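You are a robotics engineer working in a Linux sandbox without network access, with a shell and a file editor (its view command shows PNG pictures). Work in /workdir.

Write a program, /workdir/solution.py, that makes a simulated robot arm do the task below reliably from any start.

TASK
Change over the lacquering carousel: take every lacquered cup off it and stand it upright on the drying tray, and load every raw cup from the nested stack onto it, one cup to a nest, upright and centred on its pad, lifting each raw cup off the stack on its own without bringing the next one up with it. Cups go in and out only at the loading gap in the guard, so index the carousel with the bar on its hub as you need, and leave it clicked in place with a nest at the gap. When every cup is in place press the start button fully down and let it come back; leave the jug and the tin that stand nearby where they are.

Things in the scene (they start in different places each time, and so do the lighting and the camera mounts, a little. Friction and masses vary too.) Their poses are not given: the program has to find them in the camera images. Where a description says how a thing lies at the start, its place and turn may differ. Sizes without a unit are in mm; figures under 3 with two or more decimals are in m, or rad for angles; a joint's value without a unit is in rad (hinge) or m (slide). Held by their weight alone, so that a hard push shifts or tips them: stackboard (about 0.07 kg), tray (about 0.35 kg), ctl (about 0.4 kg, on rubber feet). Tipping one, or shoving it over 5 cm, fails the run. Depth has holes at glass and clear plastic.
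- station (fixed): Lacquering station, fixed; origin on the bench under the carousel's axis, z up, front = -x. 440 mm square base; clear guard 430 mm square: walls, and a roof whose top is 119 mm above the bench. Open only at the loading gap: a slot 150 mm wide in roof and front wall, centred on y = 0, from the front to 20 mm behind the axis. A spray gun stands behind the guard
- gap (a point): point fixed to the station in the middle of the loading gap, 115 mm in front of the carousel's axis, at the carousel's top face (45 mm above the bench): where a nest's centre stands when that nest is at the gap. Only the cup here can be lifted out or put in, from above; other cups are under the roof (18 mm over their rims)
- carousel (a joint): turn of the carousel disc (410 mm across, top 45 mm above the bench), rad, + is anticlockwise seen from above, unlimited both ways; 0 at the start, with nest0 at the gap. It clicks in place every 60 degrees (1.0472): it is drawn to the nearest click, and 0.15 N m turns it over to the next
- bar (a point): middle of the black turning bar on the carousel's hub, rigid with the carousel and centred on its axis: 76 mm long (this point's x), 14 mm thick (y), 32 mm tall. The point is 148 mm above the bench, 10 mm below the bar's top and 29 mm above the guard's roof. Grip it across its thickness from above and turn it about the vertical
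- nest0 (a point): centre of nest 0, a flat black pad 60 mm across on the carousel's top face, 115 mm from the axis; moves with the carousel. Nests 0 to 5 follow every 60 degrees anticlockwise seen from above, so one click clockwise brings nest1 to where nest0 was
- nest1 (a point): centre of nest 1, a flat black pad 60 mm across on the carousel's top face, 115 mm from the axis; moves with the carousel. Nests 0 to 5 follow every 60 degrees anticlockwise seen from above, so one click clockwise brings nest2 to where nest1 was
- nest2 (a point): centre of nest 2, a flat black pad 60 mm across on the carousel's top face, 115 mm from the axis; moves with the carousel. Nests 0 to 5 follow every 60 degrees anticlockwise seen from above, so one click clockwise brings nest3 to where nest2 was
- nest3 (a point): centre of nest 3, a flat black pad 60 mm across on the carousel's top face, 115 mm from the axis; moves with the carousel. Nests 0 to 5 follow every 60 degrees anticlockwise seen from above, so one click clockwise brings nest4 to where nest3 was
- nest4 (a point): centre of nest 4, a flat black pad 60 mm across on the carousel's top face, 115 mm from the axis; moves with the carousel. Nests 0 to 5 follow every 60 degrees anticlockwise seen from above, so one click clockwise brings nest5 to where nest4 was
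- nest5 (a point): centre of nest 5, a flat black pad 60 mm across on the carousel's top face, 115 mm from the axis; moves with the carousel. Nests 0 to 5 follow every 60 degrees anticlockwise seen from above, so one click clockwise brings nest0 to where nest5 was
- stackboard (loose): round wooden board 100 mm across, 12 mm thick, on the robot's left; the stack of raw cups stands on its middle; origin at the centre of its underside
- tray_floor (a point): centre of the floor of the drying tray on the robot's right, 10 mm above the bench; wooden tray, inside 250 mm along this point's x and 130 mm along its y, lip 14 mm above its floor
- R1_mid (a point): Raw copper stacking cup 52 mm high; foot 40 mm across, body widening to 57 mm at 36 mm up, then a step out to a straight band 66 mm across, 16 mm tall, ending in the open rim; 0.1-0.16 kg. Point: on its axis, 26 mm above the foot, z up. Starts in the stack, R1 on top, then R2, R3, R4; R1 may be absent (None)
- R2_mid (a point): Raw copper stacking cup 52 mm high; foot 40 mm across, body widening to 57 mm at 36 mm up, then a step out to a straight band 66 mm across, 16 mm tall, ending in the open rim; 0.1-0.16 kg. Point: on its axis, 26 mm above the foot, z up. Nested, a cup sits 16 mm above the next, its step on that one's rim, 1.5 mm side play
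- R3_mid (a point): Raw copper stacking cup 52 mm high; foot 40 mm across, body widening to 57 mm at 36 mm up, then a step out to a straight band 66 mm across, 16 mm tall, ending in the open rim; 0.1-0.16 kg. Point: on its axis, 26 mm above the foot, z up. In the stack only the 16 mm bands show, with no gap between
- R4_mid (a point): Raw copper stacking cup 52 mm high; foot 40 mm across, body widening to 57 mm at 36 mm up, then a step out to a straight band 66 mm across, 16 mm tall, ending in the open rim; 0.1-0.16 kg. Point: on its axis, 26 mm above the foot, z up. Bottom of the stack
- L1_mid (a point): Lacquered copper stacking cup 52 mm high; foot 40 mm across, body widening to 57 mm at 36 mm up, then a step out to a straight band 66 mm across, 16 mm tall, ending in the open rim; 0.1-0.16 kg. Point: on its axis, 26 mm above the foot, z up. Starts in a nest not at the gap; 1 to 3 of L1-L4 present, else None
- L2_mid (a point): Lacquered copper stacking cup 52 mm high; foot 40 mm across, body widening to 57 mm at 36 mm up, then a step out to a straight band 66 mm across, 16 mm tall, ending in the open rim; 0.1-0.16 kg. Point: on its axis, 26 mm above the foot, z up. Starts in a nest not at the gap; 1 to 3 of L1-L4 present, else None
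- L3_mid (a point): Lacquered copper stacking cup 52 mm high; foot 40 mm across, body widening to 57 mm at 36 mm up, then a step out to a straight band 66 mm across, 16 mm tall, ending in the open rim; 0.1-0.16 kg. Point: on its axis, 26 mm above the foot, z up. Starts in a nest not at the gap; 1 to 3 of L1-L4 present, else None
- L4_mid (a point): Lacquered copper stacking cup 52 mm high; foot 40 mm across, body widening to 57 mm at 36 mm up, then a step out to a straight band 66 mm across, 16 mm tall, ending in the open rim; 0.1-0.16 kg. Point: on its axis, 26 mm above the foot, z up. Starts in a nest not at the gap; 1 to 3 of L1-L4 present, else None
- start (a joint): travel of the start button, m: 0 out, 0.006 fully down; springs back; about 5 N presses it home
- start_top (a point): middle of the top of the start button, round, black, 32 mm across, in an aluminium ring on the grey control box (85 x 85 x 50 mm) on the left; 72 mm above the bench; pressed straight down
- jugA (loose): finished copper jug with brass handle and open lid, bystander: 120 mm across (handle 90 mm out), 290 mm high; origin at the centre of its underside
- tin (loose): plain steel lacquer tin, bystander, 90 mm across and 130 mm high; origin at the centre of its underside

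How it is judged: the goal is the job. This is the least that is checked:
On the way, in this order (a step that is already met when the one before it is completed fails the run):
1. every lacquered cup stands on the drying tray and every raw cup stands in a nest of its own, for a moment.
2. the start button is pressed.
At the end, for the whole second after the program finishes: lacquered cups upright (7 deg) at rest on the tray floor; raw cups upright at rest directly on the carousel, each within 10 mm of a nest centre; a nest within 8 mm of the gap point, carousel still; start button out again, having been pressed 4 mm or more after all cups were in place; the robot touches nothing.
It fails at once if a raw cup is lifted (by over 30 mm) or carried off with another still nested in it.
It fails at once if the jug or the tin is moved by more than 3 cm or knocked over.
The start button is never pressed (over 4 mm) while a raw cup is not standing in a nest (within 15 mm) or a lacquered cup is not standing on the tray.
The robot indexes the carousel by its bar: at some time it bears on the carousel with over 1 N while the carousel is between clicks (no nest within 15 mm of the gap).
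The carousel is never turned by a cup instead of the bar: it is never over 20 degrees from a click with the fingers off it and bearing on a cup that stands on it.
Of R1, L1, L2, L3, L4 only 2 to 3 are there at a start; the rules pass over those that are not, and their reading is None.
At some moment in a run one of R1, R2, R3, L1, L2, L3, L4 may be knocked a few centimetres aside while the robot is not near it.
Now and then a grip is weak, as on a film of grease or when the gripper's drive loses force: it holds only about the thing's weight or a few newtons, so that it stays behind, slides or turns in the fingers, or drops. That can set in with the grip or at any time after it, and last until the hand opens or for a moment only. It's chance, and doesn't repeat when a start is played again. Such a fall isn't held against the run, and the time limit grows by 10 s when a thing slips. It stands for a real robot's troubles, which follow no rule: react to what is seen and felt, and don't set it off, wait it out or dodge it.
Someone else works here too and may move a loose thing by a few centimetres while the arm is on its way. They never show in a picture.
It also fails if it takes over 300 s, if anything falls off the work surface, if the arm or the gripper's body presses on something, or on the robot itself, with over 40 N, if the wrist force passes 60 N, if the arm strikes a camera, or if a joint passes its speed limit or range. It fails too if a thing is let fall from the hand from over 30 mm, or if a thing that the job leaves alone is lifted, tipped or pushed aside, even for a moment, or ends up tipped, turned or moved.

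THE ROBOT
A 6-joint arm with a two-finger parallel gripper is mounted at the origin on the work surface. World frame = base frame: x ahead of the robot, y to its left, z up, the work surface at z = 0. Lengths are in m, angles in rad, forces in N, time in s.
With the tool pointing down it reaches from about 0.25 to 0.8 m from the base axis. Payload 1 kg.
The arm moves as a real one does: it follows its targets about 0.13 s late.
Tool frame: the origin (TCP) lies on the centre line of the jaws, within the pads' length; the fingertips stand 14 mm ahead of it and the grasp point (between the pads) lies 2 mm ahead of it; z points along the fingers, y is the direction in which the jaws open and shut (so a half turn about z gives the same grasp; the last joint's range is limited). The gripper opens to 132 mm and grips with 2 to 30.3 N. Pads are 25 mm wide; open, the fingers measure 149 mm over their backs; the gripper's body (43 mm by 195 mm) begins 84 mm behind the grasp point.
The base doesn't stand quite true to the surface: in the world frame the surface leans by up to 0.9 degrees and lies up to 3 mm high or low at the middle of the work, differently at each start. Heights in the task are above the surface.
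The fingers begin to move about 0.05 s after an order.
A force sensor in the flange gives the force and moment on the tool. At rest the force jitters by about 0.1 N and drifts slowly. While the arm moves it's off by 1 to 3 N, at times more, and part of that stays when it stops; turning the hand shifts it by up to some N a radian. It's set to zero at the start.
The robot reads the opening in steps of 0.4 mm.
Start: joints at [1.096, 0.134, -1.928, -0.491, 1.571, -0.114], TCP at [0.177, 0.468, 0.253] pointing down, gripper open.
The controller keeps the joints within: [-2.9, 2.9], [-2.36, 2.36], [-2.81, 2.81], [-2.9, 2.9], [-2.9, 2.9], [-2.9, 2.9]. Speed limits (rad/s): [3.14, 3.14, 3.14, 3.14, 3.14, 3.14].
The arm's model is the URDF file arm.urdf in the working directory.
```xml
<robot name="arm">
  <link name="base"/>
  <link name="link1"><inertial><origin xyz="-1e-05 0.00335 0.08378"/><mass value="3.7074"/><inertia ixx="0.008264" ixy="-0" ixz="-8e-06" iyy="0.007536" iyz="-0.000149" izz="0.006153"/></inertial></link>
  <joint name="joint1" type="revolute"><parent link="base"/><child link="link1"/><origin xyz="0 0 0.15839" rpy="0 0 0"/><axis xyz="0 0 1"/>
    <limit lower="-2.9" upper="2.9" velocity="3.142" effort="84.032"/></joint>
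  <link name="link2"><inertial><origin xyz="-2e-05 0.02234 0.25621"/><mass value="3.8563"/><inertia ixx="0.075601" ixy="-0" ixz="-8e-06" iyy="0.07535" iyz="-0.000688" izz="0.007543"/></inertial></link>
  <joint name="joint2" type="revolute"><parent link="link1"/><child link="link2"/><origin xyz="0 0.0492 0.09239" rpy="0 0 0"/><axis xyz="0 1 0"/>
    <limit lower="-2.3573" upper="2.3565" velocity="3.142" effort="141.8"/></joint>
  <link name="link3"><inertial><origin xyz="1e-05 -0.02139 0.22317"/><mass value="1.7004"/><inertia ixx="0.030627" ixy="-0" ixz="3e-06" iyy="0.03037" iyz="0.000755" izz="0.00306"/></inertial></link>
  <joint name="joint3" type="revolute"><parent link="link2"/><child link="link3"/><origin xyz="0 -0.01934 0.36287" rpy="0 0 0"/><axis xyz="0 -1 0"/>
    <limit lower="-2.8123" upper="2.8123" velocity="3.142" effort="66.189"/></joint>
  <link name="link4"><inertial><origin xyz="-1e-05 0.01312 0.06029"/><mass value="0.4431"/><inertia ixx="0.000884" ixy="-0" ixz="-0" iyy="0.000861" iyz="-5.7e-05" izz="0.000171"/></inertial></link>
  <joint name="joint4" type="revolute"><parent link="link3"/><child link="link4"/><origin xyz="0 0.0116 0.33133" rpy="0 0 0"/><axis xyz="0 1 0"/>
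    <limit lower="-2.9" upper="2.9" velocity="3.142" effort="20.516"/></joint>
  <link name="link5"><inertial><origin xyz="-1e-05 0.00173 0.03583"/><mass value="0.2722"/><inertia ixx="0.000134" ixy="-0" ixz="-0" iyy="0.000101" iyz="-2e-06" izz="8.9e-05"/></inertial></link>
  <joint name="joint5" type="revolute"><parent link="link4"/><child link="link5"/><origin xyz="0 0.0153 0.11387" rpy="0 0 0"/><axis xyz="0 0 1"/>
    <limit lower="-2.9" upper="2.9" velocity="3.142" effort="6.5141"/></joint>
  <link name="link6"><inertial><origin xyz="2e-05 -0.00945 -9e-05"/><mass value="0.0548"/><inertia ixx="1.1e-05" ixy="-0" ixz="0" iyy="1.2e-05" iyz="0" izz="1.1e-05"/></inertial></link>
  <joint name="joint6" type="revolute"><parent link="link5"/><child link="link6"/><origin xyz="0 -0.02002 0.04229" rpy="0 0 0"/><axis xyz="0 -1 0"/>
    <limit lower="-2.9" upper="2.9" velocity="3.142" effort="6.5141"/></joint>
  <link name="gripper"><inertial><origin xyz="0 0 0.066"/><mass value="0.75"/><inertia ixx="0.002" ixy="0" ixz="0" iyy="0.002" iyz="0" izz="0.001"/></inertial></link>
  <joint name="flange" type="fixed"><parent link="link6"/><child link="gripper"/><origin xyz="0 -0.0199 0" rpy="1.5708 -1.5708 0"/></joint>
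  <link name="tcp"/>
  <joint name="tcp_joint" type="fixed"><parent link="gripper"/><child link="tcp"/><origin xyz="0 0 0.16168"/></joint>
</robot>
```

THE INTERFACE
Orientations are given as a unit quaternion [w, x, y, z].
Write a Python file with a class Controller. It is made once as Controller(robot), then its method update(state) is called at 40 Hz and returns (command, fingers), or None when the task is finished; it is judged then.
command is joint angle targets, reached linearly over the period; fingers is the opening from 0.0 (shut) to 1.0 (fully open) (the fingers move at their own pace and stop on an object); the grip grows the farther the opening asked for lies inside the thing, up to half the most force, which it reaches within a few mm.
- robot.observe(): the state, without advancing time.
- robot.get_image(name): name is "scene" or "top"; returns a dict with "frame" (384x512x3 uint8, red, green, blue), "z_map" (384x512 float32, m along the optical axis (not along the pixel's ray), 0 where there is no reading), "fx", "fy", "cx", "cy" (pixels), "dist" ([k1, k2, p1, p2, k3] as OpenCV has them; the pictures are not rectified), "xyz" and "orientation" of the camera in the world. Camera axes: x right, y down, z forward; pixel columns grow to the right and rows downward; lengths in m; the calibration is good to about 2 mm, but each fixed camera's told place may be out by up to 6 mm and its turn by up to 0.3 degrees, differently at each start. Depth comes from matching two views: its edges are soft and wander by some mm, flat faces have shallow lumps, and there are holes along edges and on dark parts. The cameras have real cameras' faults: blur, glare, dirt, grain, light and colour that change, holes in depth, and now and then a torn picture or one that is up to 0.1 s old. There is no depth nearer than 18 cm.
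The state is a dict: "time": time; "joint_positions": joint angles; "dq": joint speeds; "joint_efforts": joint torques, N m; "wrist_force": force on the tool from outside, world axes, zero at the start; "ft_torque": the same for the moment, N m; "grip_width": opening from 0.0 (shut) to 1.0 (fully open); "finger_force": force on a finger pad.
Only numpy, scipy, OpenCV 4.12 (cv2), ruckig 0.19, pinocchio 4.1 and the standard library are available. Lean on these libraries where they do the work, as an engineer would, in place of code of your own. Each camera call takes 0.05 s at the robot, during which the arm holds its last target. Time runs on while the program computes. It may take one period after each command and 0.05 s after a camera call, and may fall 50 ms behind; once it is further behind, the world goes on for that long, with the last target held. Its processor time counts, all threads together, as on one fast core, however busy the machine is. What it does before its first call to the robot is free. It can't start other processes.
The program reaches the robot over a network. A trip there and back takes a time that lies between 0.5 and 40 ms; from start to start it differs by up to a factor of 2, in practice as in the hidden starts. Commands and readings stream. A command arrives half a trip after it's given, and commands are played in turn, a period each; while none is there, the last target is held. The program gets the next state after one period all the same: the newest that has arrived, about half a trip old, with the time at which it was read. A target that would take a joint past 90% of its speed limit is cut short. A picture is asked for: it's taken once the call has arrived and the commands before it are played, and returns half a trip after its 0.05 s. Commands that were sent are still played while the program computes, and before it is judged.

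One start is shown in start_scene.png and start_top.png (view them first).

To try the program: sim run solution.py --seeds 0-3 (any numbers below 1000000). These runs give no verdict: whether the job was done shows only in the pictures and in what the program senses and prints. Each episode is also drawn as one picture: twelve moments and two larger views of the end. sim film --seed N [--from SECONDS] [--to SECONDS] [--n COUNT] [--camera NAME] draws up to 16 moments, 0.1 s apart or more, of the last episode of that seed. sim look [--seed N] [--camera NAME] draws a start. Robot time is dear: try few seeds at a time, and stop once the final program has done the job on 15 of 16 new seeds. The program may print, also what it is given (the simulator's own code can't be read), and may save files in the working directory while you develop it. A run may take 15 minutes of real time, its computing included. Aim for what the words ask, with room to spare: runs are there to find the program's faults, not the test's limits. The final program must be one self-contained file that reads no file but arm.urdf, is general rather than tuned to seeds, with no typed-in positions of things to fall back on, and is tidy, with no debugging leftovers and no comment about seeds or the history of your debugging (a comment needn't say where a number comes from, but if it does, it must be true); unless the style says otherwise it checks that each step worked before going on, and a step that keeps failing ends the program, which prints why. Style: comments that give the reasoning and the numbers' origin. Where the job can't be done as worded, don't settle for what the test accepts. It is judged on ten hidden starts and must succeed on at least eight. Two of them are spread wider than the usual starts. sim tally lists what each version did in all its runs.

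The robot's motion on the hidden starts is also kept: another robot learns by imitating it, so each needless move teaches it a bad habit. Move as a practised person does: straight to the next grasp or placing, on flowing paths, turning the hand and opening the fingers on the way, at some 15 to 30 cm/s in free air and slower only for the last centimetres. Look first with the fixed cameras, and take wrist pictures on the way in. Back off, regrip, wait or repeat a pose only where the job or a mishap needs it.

View /workdir/start_scene.png

View /workdir/start_top.png

```bash
cd /workdir; ls -la; cat arm.urdf; sim --help; sim run --help; sim film --help; sim look --help; nproc; python3 -V; python3 -c "import matplotlib"
```

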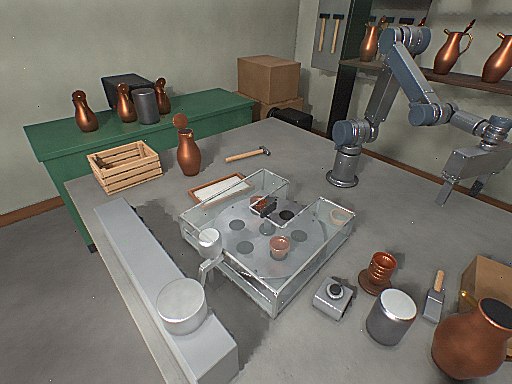

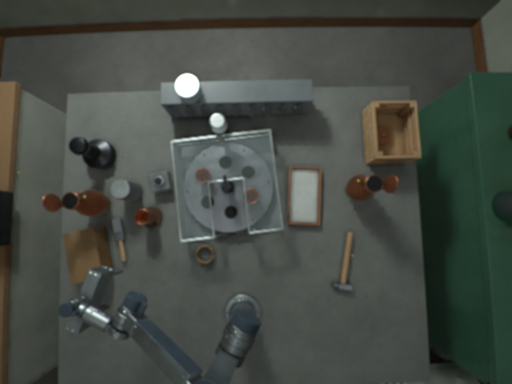

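```text
total 568
drwxr-xr-x  3 agent agent   4096 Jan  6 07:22 .
drwxr-xr-x 23 root  root    4096 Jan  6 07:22 ..
-rw-r--r--  1 agent agent   3039 Jan  1  1970 arm.urdf
drwxr-xr-x  2 agent agent   4096 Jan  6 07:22 pics
-rw-r--r--  1 agent agent 363068 Jan  1  1970 start_scene.png
-rw-r--r--  1 agent agent 199418 Jan  1  1970 start_top.png
<robot name="arm">
  <link name="base"/>
  <link name="link1"><inertial><origin xyz="-1e-05 0.00335 0.08378"/><mass value="3.7074"/><inertia ixx="0.008264" ixy="-0" ixz="-8e-06" iyy="0.007536" iyz="-0.000149" izz="0.006153"/></inertial></link>
  <joint name="joint1" type="revolute"><parent link="base"/><child link="link1"/><origin xyz="0 0 0.15839" rpy="0 0 0"/><axis xyz="0 0 1"/>
    <limit lower="-2.9" upper="2.9" velocity="3.142" effort="84.032"/></joint>
  <link name="link2"><inertial><origin xyz="-2e-05 0.02234 0.25621"/><mass value="3.8563"/><inertia ixx="0.075601" ixy="-0" ixz="-8e-06" iyy="0.07535" iyz="-0.000688" izz="0.007543"/></inertial></link>
  <joint name="joint2" type="revolute"><parent link="link1"/><child link="link2"/><origin xyz="0 0.0492 0.09239" rpy="0 0 0"/><axis xyz="0 1 0"/>
    <limit lower="-2.3573" upper="2.3565" velocity="3.142" effort="141.8"/></joint>
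  <link name="link3"><inertial><origin xyz="1e-05 -0.02139 0.22317"/><mass value="1.7004"/><inertia ixx="0.030627" ixy="-0" ixz="3e-06" iyy="0.03037" iyz="0.000755" izz="0.00306"/></inertial></link>
  <joint name="joint3" type="revolute"><parent link="link2"/><child link="link3"/><origin xyz="0 -0.01934 0.36287" rpy="0 0 0"/><axis xyz="0 -1 0"/>
    <limit lower="-2.8123" upper="2.8123" velocity="3.142" effort="66.189"/></joint>
  <link name="link4"><inertial><origin xyz="-1e-05 0.01312 0.06029"/><mass value="0.4431"/><inertia ixx="0.000884" ixy="-0" ixz="-0" iyy="0.000861" iyz="-5.7e-05" izz="0.000171"/></inertial></link>
  <joint name="joint4" type="revolute"><parent link="link3"/><child link="link4"/><origin xyz="0 0.0116 0.33133" rpy="0 0 0"/><axis xyz="0 1 0"/>
    <limit lower="-2.9" upper="2.9" velocity="3.142" effort="20.516"/></joint>
  <link name="link5"><inertial><origin xyz="-1e-05 0.00173 0.03583"/><mass value="0.2722"/><inertia ixx="0.000134" ixy="-0" ixz="-0" iyy="0.000101" iyz="-2e-06" izz="8.9e-05"/></inertial></link>
  <joint name="joint5" type="revolute"><parent link="link4"/><child link="link5"/><origin xyz="0 0.0153 0.11387" rpy="0 0 0"/><axis xyz="0 0 1"/>
    <limit lower="-2.9" upper="2.9" velocity="3.142" effort="6.5141"/></joint>
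  <link name="link6"><inertial><origin xyz="2e-05 -0.00945 -9e-05"/><mass value="0.0548"/><inertia ixx="1.1e-05" ixy="-0" ixz="0" iyy="1.2e-05" iyz="0" izz="1.1e-05"/></inertial></link>
  <joint name="joint6" type="revolute"><parent link="link5"/><child link="link6"/><origin xyz="0 -0.02002 0.04229" rpy="0 0 0"/><axis xyz="0 -1 0"/>
    <limit lower="-2.9" upper="2.9" velocity="3.142" effort="6.5141"/></joint>
  <link name="gripper"><inertial><origin xyz="0 0 0.066"/><mass value="0.75"/><inertia ixx="0.002" ixy="0" ixz="0" iyy="0.002" iyz="0" izz="0.001"/></inertial></link>
  <joint name="flange" type="fixed"><parent link="link6"/><child link="gripper"/><origin xyz="0 -0.0199 0" rpy="1.5708 -1.5708 0"/></joint>
  <link name="tcp"/>
  <joint name="tcp_joint" type="fixed"><parent link="gripper"/><child link="tcp"/><origin xyz="0 0 0.16168"/></joint>
</robot>usage: sim [-h] {run,look,film,tally} ...

positional arguments:
  {run,look,film,tally}

options:
  -h, --help            show this help message and exit
usage: sim run [-h] [--seeds SEEDS] [--film] program

positional arguments:
  program

options:
  -h, --help     show this help message and exit
  --seeds SEEDS
  --film
usage: sim film [-h] [--seed SEED] [--from START] [--to STOP] [--n N]
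                [--camera CAMERA]

options:
  -h, --help       show this help message and exit
  --seed SEED
  --from START
  --to STOP
  --n N
  --camera CAMERA
usage: sim look [-h] [--seed SEED] [--camera CAMERA]

options:
  -h, --help       show this help message and exit
  --seed SEED
  --camera CAMERA
4
Python 3.13.15
Traceback (most recent call last):
  File "<string>", line 1, in <module>
    import matplotlib
ModuleNotFoundError: No module named 'matplotlib'
```

```bash
cd /workdir; mkdir -p data; cat > grab.py <<'E'
import numpy as np, pickle, os, time
class Controller:
    def __init__(s, robot):
        s.r=robot
        out={'state':robot.observe(),'scene':[],'top':[]}
        for i in range(4):
            for n in ('scene','top'):
                out[n].append(robot.get_image(n))
        out['end']=robot.observe()
        k=len(os.listdir('data'))
        tag='%08x'%(int(abs(out['top'][0]['xyz'][0])*1e9)%2**32)
        pickle.dump(out,open('data/g_%s.pkl'%tag,'wb'))
        print(tag,out['state'],out['end']['time'])
        for n in ('scene','top'):
            print({k:v for k,v in out[n][0].items() if k not in('frame','z_map')})
    def update(s,state): return None
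E
sim run grab.py --seeds 0-3; ls data pics
```

```text
seed 0: ran (1.76 s)
  peaks (forces smoothed over 0.04 s; joint_speed as a share of its limit): {'wrist_N': 0.02, 'joint_speed': 0.0}
  printed:
    19b18e73 {'time': 0.0, 'joint_positions': array([ 1.09619946,  0.13447609, -1.92931636, -0.49062543,  1.57080167,
           -0.11380548]), 'dq': array([ 6.09555962e-04, -3.70099912e-04, -9.78741394e-04,  1.76060997e-04,
           -9.06453081e-04, -5.36414905e-05]), 'joint_efforts': array([-2.29470402e-02, -1.70533833e+01,  9.52831472e+00, -1.93437172e+00,
           -4.53474030e-03,  2.33068086e-03]), 'wrist_force': array([0., 0., 0.]), 'ft_torque': array([-6.66503297e-05, -9.37791432e-04,  5.67279790e-04]), 'finger_force': 0.0, 'grip_width': 1.0005159332321698} 0.4583
    {'fx': 263.04, 'fy': 263.04, 'cx': 255.5, 'cy': 191.5, 'dist': array([-0.0076,  0.0103,  0.    ,  0.    ,  0.    ]), 'xyz': array([1.07181099, 0.54412148, 0.73935682]), 'orientation': array([-0.16700165,  0.32019946,  0.83585593, -0.41343393])}
    {'fx': 267.4285714285714, 'fy': 267.4285714285714, 'cx': 257.1, 'cy': 196.29999999999998, 'dist': array([-0.0298,  0.    ,  0.    ,  0.    ,  0.    ]), 'xyz': array([ 0.43106674, -0.09439199,  1.24993112]), 'orientation': array([ 0.02744781, -0.70396688,  0.70932073, -0.02326705])}
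seed 1: ran (1.77 s)
  peaks (forces smoothed over 0.04 s; joint_speed as a share of its limit): {'wrist_N': 0.04, 'joint_speed': 0.0}
  printed:
    1992124e {'time': 0.0, 'joint_positions': array([ 1.09620928,  0.13447499, -1.92831831, -0.49062805,  1.57080478,
           -0.11379882]), 'dq': array([ 8.84983971e-06,  3.53539652e-04,  2.47525061e-03, -3.87793847e-04,
            8.22160381e-04,  8.87789044e-04]), 'joint_efforts': array([-1.56912882e-01, -1.21982266e+01,  1.26996078e+01, -1.94511167e+00,
           -2.87046276e-03,  5.51653169e-03]), 'wrist_force': array([0., 0., 0.]), 'ft_torque': array([0.01086954, 0.00724594, 0.00409576]), 'finger_force': 0.0, 'grip_width': 1.0005159332321698} 0.475
    {'fx': 263.04, 'fy': 263.04, 'cx': 255.5, 'cy': 191.5, 'dist': array([-0.0076,  0.0103,  0.    ,  0.    ,  0.    ]), 'xyz': array([1.08296246, 0.52942475, 0.68549772]), 'orientation': array([-0.17739094,  0.32886551,  0.82576435, -0.42248452])}
    {'fx': 267.4285714285714, 'fy': 267.4285714285714, 'cx': 257.1, 'cy': 196.29999999999998, 'dist': array([-0.0298,  0.    ,  0.    ,  0.    ,  0.    ]), 'xyz': array([ 0.42900334, -0.07233987,  1.26932068]), 'orientation': array([ 0.02475357, -0.69950495,  0.71378344, -0.02435751])}
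seed 2: ran (1.74 s)
  peaks (forces smoothed over 0.04 s; joint_speed as a share of its limit): {'wrist_N': 0.03, 'joint_speed': 0.0}
  printed:
    191c9ea2 {'time': 0.0, 'joint_positions': array([ 1.09620388,  0.13448787, -1.92833271, -0.49062522,  1.57079901,
           -0.11379679]), 'dq': array([-0.00027916, -0.00041279,  0.00455781, -0.00084338,  0.00016906,
           -0.00071053]), 'joint_efforts': array([ 9.52119677e-03, -1.24732331e+01,  1.26050090e+01, -1.93400176e+00,
           -2.68250379e-03, -4.24240536e-03]), 'wrist_force': array([0., 0., 0.]), 'ft_torque': array([-0.00016686,  0.00157911,  0.00119079]), 'finger_force': 0.0, 'grip_width': 1.0005159332321698} 0.4417
    {'fx': 263.04, 'fy': 263.04, 'cx': 255.5, 'cy': 191.5, 'dist': array([-0.0076,  0.0103,  0.    ,  0.    ,  0.    ]), 'xyz': array([1.08901644, 0.54892506, 0.72488217]), 'orientation': array([-0.15824763,  0.32895285,  0.82965197, -0.4224042 ])}
    {'fx': 267.4285714285714, 'fy': 267.4285714285714, 'cx': 257.1, 'cy': 196.29999999999998, 'dist': array([-0.0298,  0.    ,  0.    ,  0.    ,  0.    ]), 'xyz': array([ 0.42130602, -0.06968014,  1.27303574]), 'orientation': array([-0.02299299,  0.71185851, -0.70114613,  0.03350942])}
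seed 3: ran (1.74 s)
  peaks (forces smoothed over 0.04 s; joint_speed as a share of its limit): {'wrist_N': 0.03, 'joint_speed': 0.0}
  printed:
    18f58c67 {'time': 0.0, 'joint_positions': array([ 1.09619197,  0.13448013, -1.92834807, -0.49063322,  1.57080039,
           -0.11380008]), 'dq': array([-0.00068845,  0.00050715,  0.00531928,  0.00056433, -0.00054544,
           -0.00041751]), 'joint_efforts': array([ 1.75903562e-01, -1.71486101e+01,  1.25980308e+01, -1.92508818e+00,
            1.00666119e-02, -8.60201640e-04]), 'wrist_force': array([0., 0., 0.]), 'ft_torque': array([-0.00855698,  0.00134026,  0.0065232 ]), 'finger_force': 0.0, 'grip_width': 1.0005159332321698} 0.4417
    {'fx': 263.04, 'fy': 263.04, 'cx': 255.5, 'cy': 191.5, 'dist': array([-0.0076,  0.0103,  0.    ,  0.    ,  0.    ]), 'xyz': array([1.07938362, 0.5378684 , 0.72761032]), 'orientation': array([-0.15731914,  0.33075155,  0.8314491 , -0.41778762])}
    {'fx': 267.4285714285714, 'fy': 267.4285714285714, 'cx': 257.1, 'cy': 196.29999999999998, 'dist': array([-0.0298,  0.    ,  0.    ,  0.    ,  0.    ]), 'xyz': array([ 0.41874545, -0.07872246,  1.27112196]), 'orientation': array([-0.02678667,  0.71489065, -0.69851309,  0.01712596])}
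4 run
data:
g_18f58c67.pkl
g_191c9ea2.pkl
g_1992124e.pkl
g_19b18e73.pkl

pics:
```

```bash
cd /workdir; cat > dev.py <<'E'
import numpy as np, cv2, pickle, glob
from scipy.spatial.transform import Rotation as Rot
def KR(im):
    K=np.array([[im['fx'],0,im['cx']],[0,im['fy'],im['cy']],[0,0,1]])
    q=im['orientation']; R=Rot.from_quat([q[1],q[2],q[3],q[0]]).as_matrix()
    return K,R
def cloud(im,z=None):
    K,R=KR(im)
    u,v=np.meshgrid(np.arange(512),np.arange(384))
    p=cv2.undistortPoints(np.stack([u,v],-1).reshape(-1,1,2).astype(np.float64),K,im['dist']).reshape(384,512,2)
    z=im['z_map'] if z is None else z
    P=np.dstack([p*z[...,None],z])@R.T+im['xyz']
    return P,z>0
def proj(im,P):
    K,R=KR(im)
    c=(P.reshape(-1,3)-im['xyz'])@R
    return cv2.projectPoints(c,np.zeros(3),np.zeros(3),K,im['dist'])[0].reshape(P.shape[:-1]+(2,))
def hcol(h,ok,lo=-0.01,hi=0.17):
    c=cv2.applyColorMap(np.clip((h-lo)/(hi-lo)*255,0,255).astype(np.uint8),cv2.COLORMAP_TURBO); c[~ok]=0; return c
E
cat > v1.py <<'E'
from dev import *
import sys
for f in sorted(glob.glob('data/g_*.pkl')):
    d=pickle.load(open(f,'rb')); rows=[]
    for n,box in (('top',(100,100,356,292)),('scene',(170,150,426,342))):
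        im=d[n][0]; P,ok=cloud(im)
        a=im['frame'][...,::-1]; b=hcol(P[...,2],ok)
        x0,y0,x1,y1=box
        rows.append(np.hstack([cv2.resize(x[y0:y1,x0:x1],None,fx=3.5,fy=3.5,interpolation=i) for x,i in((a,cv2.INTER_CUBIC),(b,cv2.INTER_NEAREST))]))
    cv2.imwrite('pics/v_'+f[7:-4]+'.png',np.vstack(rows))
E
python3 v1.py; ls pics
```

View /workdir/pics/v_19b18e73.png

View /workdir/pics/v_1992124e.png

```text
v_18f58c67.png
v_191c9ea2.png
v_1992124e.png
v_19b18e73.png
```

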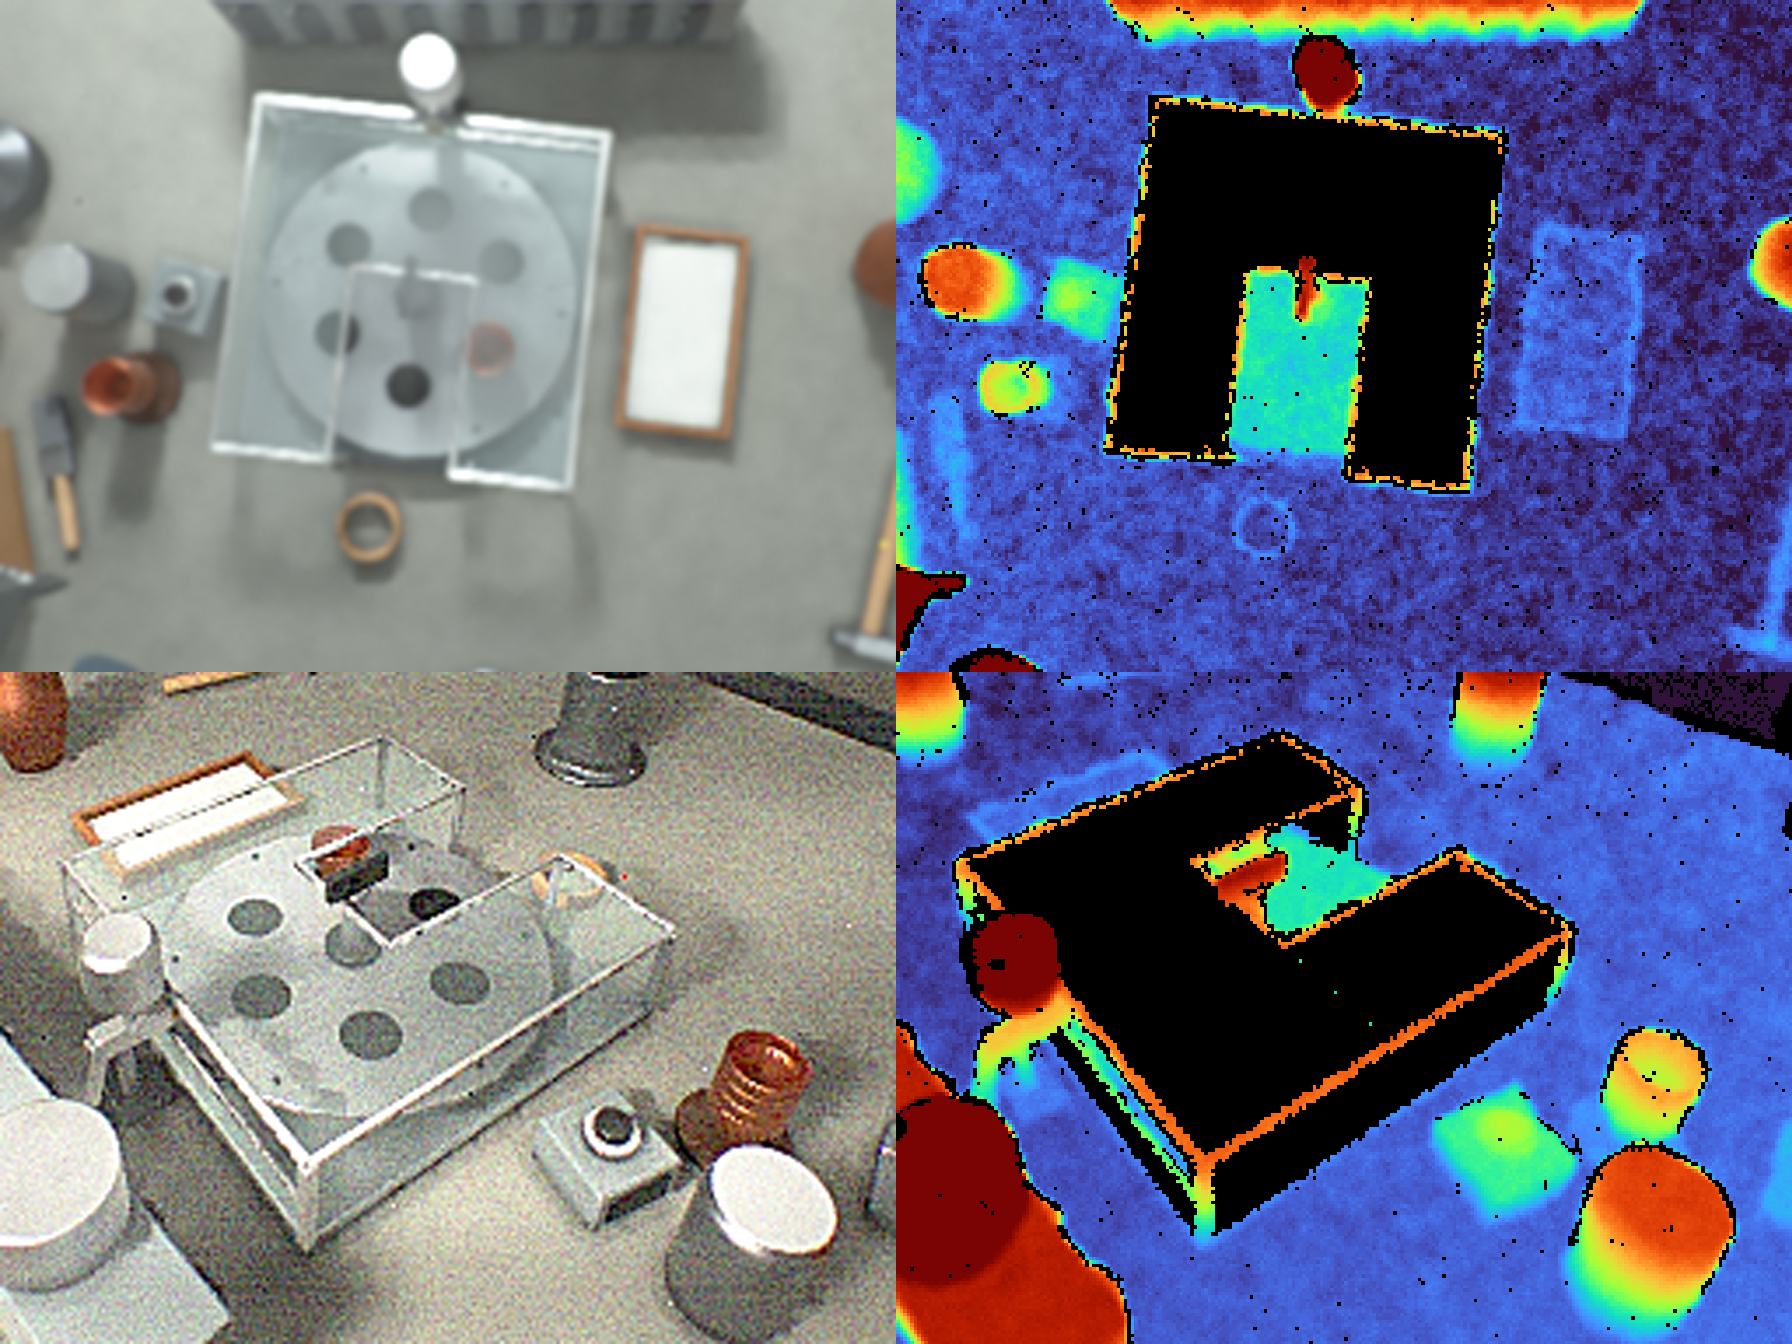

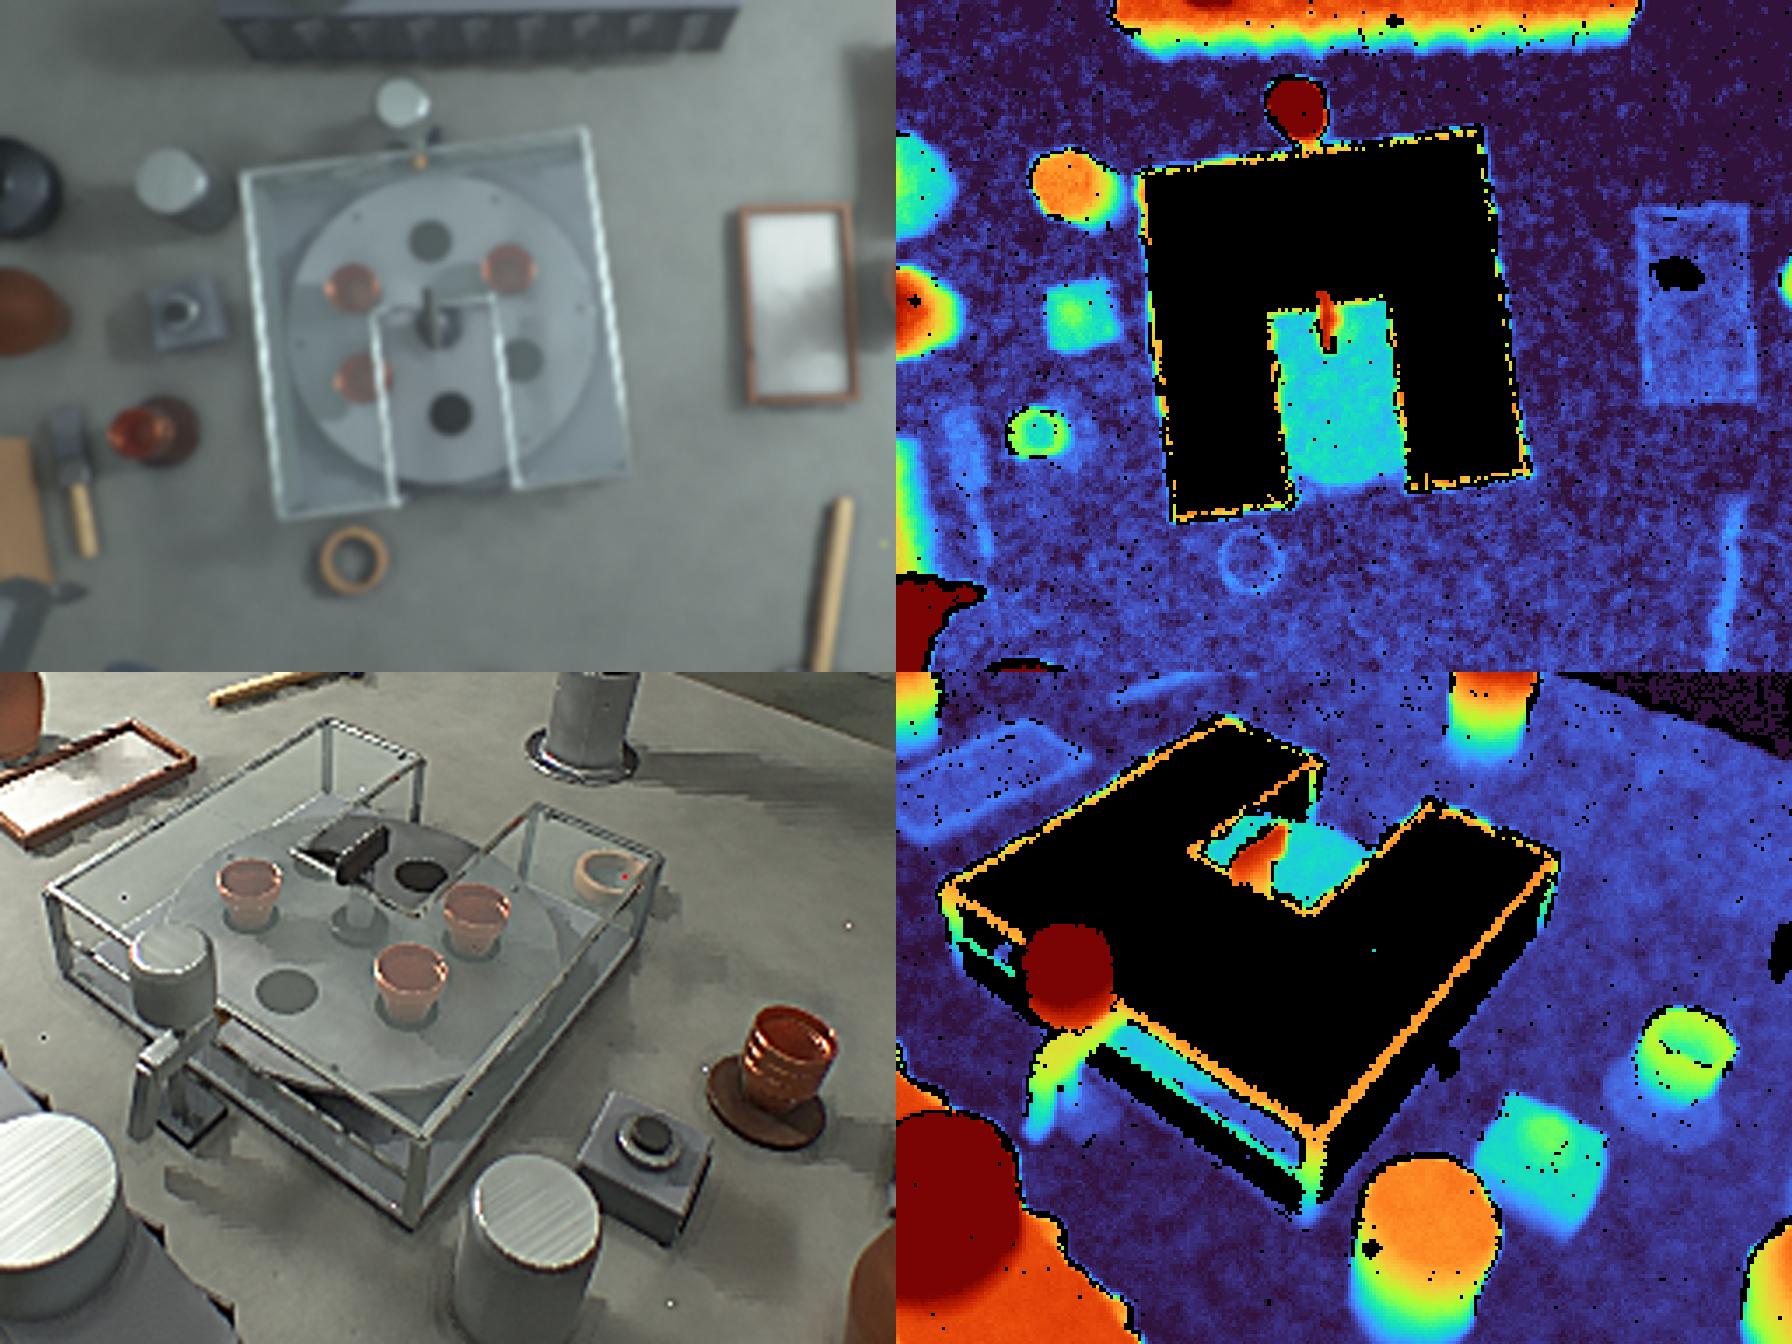

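View /workdir/pics/v_191c9ea2.png

View /workdir/pics/v_18f58c67.png

```bash
cd /workdir; sed -i "s/print(tag,out.*/print(tag,out['end']['time'])/; /for n in ('scene','top'):\$/{n;/print/s/print.*/pass/}" grab.py; cat grab.py; sim run grab.py --seeds 4-15 | grep -v peaks; sim tally; ls /workdir /workdir/pics
```

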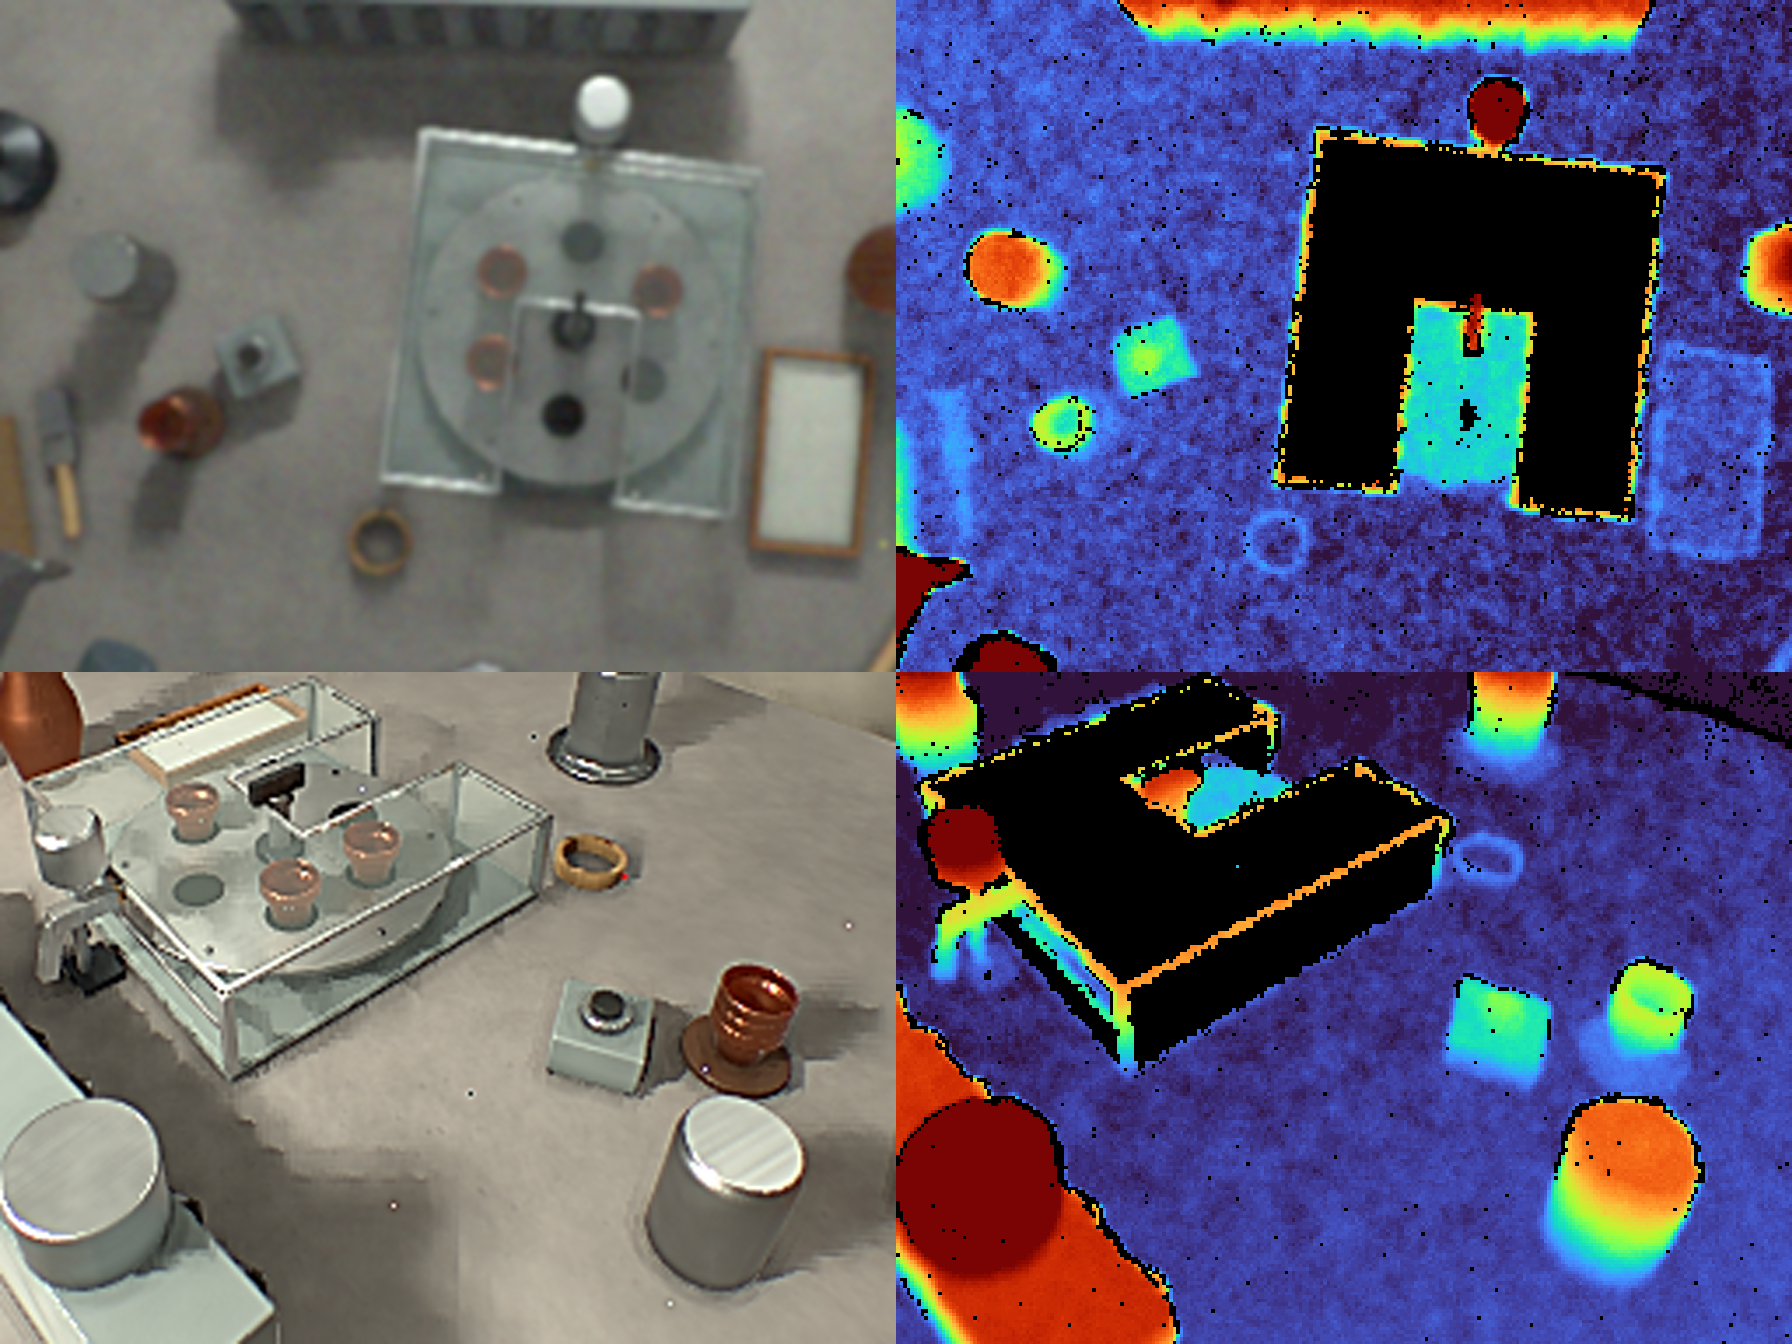

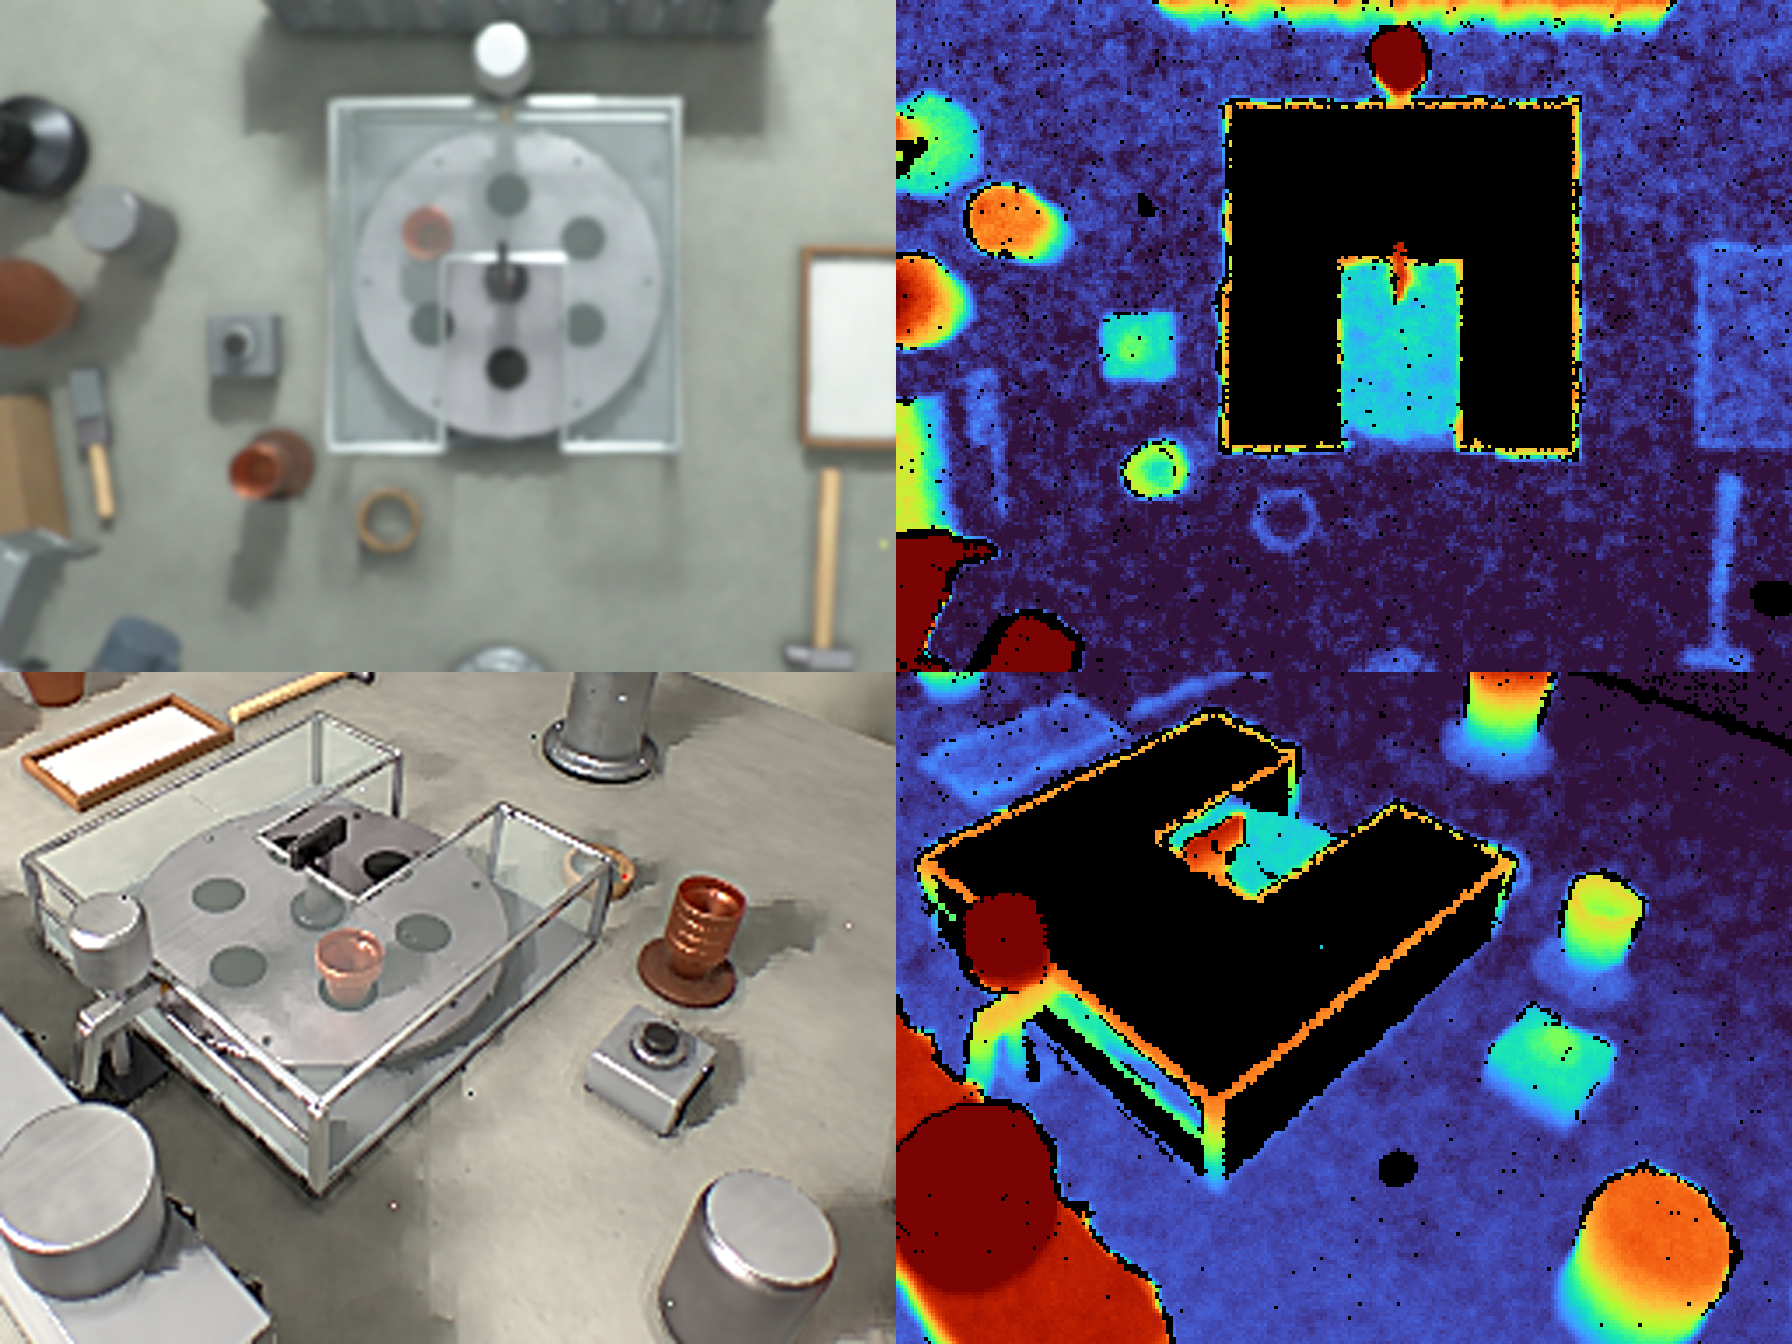

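```text
import numpy as np, pickle, os, time
class Controller:
    def __init__(s, robot):
        s.r=robot
        out={'state':robot.observe(),'scene':[],'top':[]}
        for i in range(4):
            for n in ('scene','top'):
                out[n].append(robot.get_image(n))
        out['end']=robot.observe()
        k=len(os.listdir('data'))
        tag='%08x'%(int(abs(out['top'][0]['xyz'][0])*1e9)%2**32)
        pickle.dump(out,open('data/g_%s.pkl'%tag,'wb'))
        print(tag,out['end']['time'])
        for n in ('scene','top'):
            pass
    def update(s,state): return None
seed 4: ran (1.75 s)
  printed:
    195cf698 0.45
seed 5: ran (1.77 s)
  printed:
    193eb29d 0.4667
seed 6: ran (1.75 s)
  printed:
    1ba60065 0.45
seed 7: ran (1.75 s)
  printed:
    17ea48b3 0.45
seed 8: ran (1.75 s)
  printed:
    1aedc501 0.45
seed 9: ran (1.74 s)
  printed:
    1a0396d3 0.4417
seed 10: ran (1.75 s)
  printed:
    1b9a48fe 0.45
seed 11: ran (1.74 s)
  printed:
    189a23c3 0.4417
seed 12: ran (1.77 s)
  printed:
    190e99c3 0.475
seed 13: ran (1.77 s)
  printed:
    1b565bfd 0.475
seed 14: ran (1.78 s)
  printed:
    19f730a9 0.4833
seed 15: ran (1.76 s)
  printed:
    18de9995 0.4583
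12 run
version 1, grab.py: 4 runs, on seeds 0-3; peak wrist force 0 N, highest fall 0 mm, largest shift of a thing to be left alone 0 mm
version 2, grab.py: 12 runs, on seeds 4-15; peak wrist force 0 N, highest fall 0 mm, largest shift of a thing to be left alone 0 mm
The program as it stands hasn't run.
/workdir:
arm.urdf
data
dev.py
grab.py
pics
start_scene.png
start_top.png
v1.py

/workdir/pics:
v_18f58c67.png
v_191c9ea2.png
v_1992124e.png
v_19b18e73.png
```

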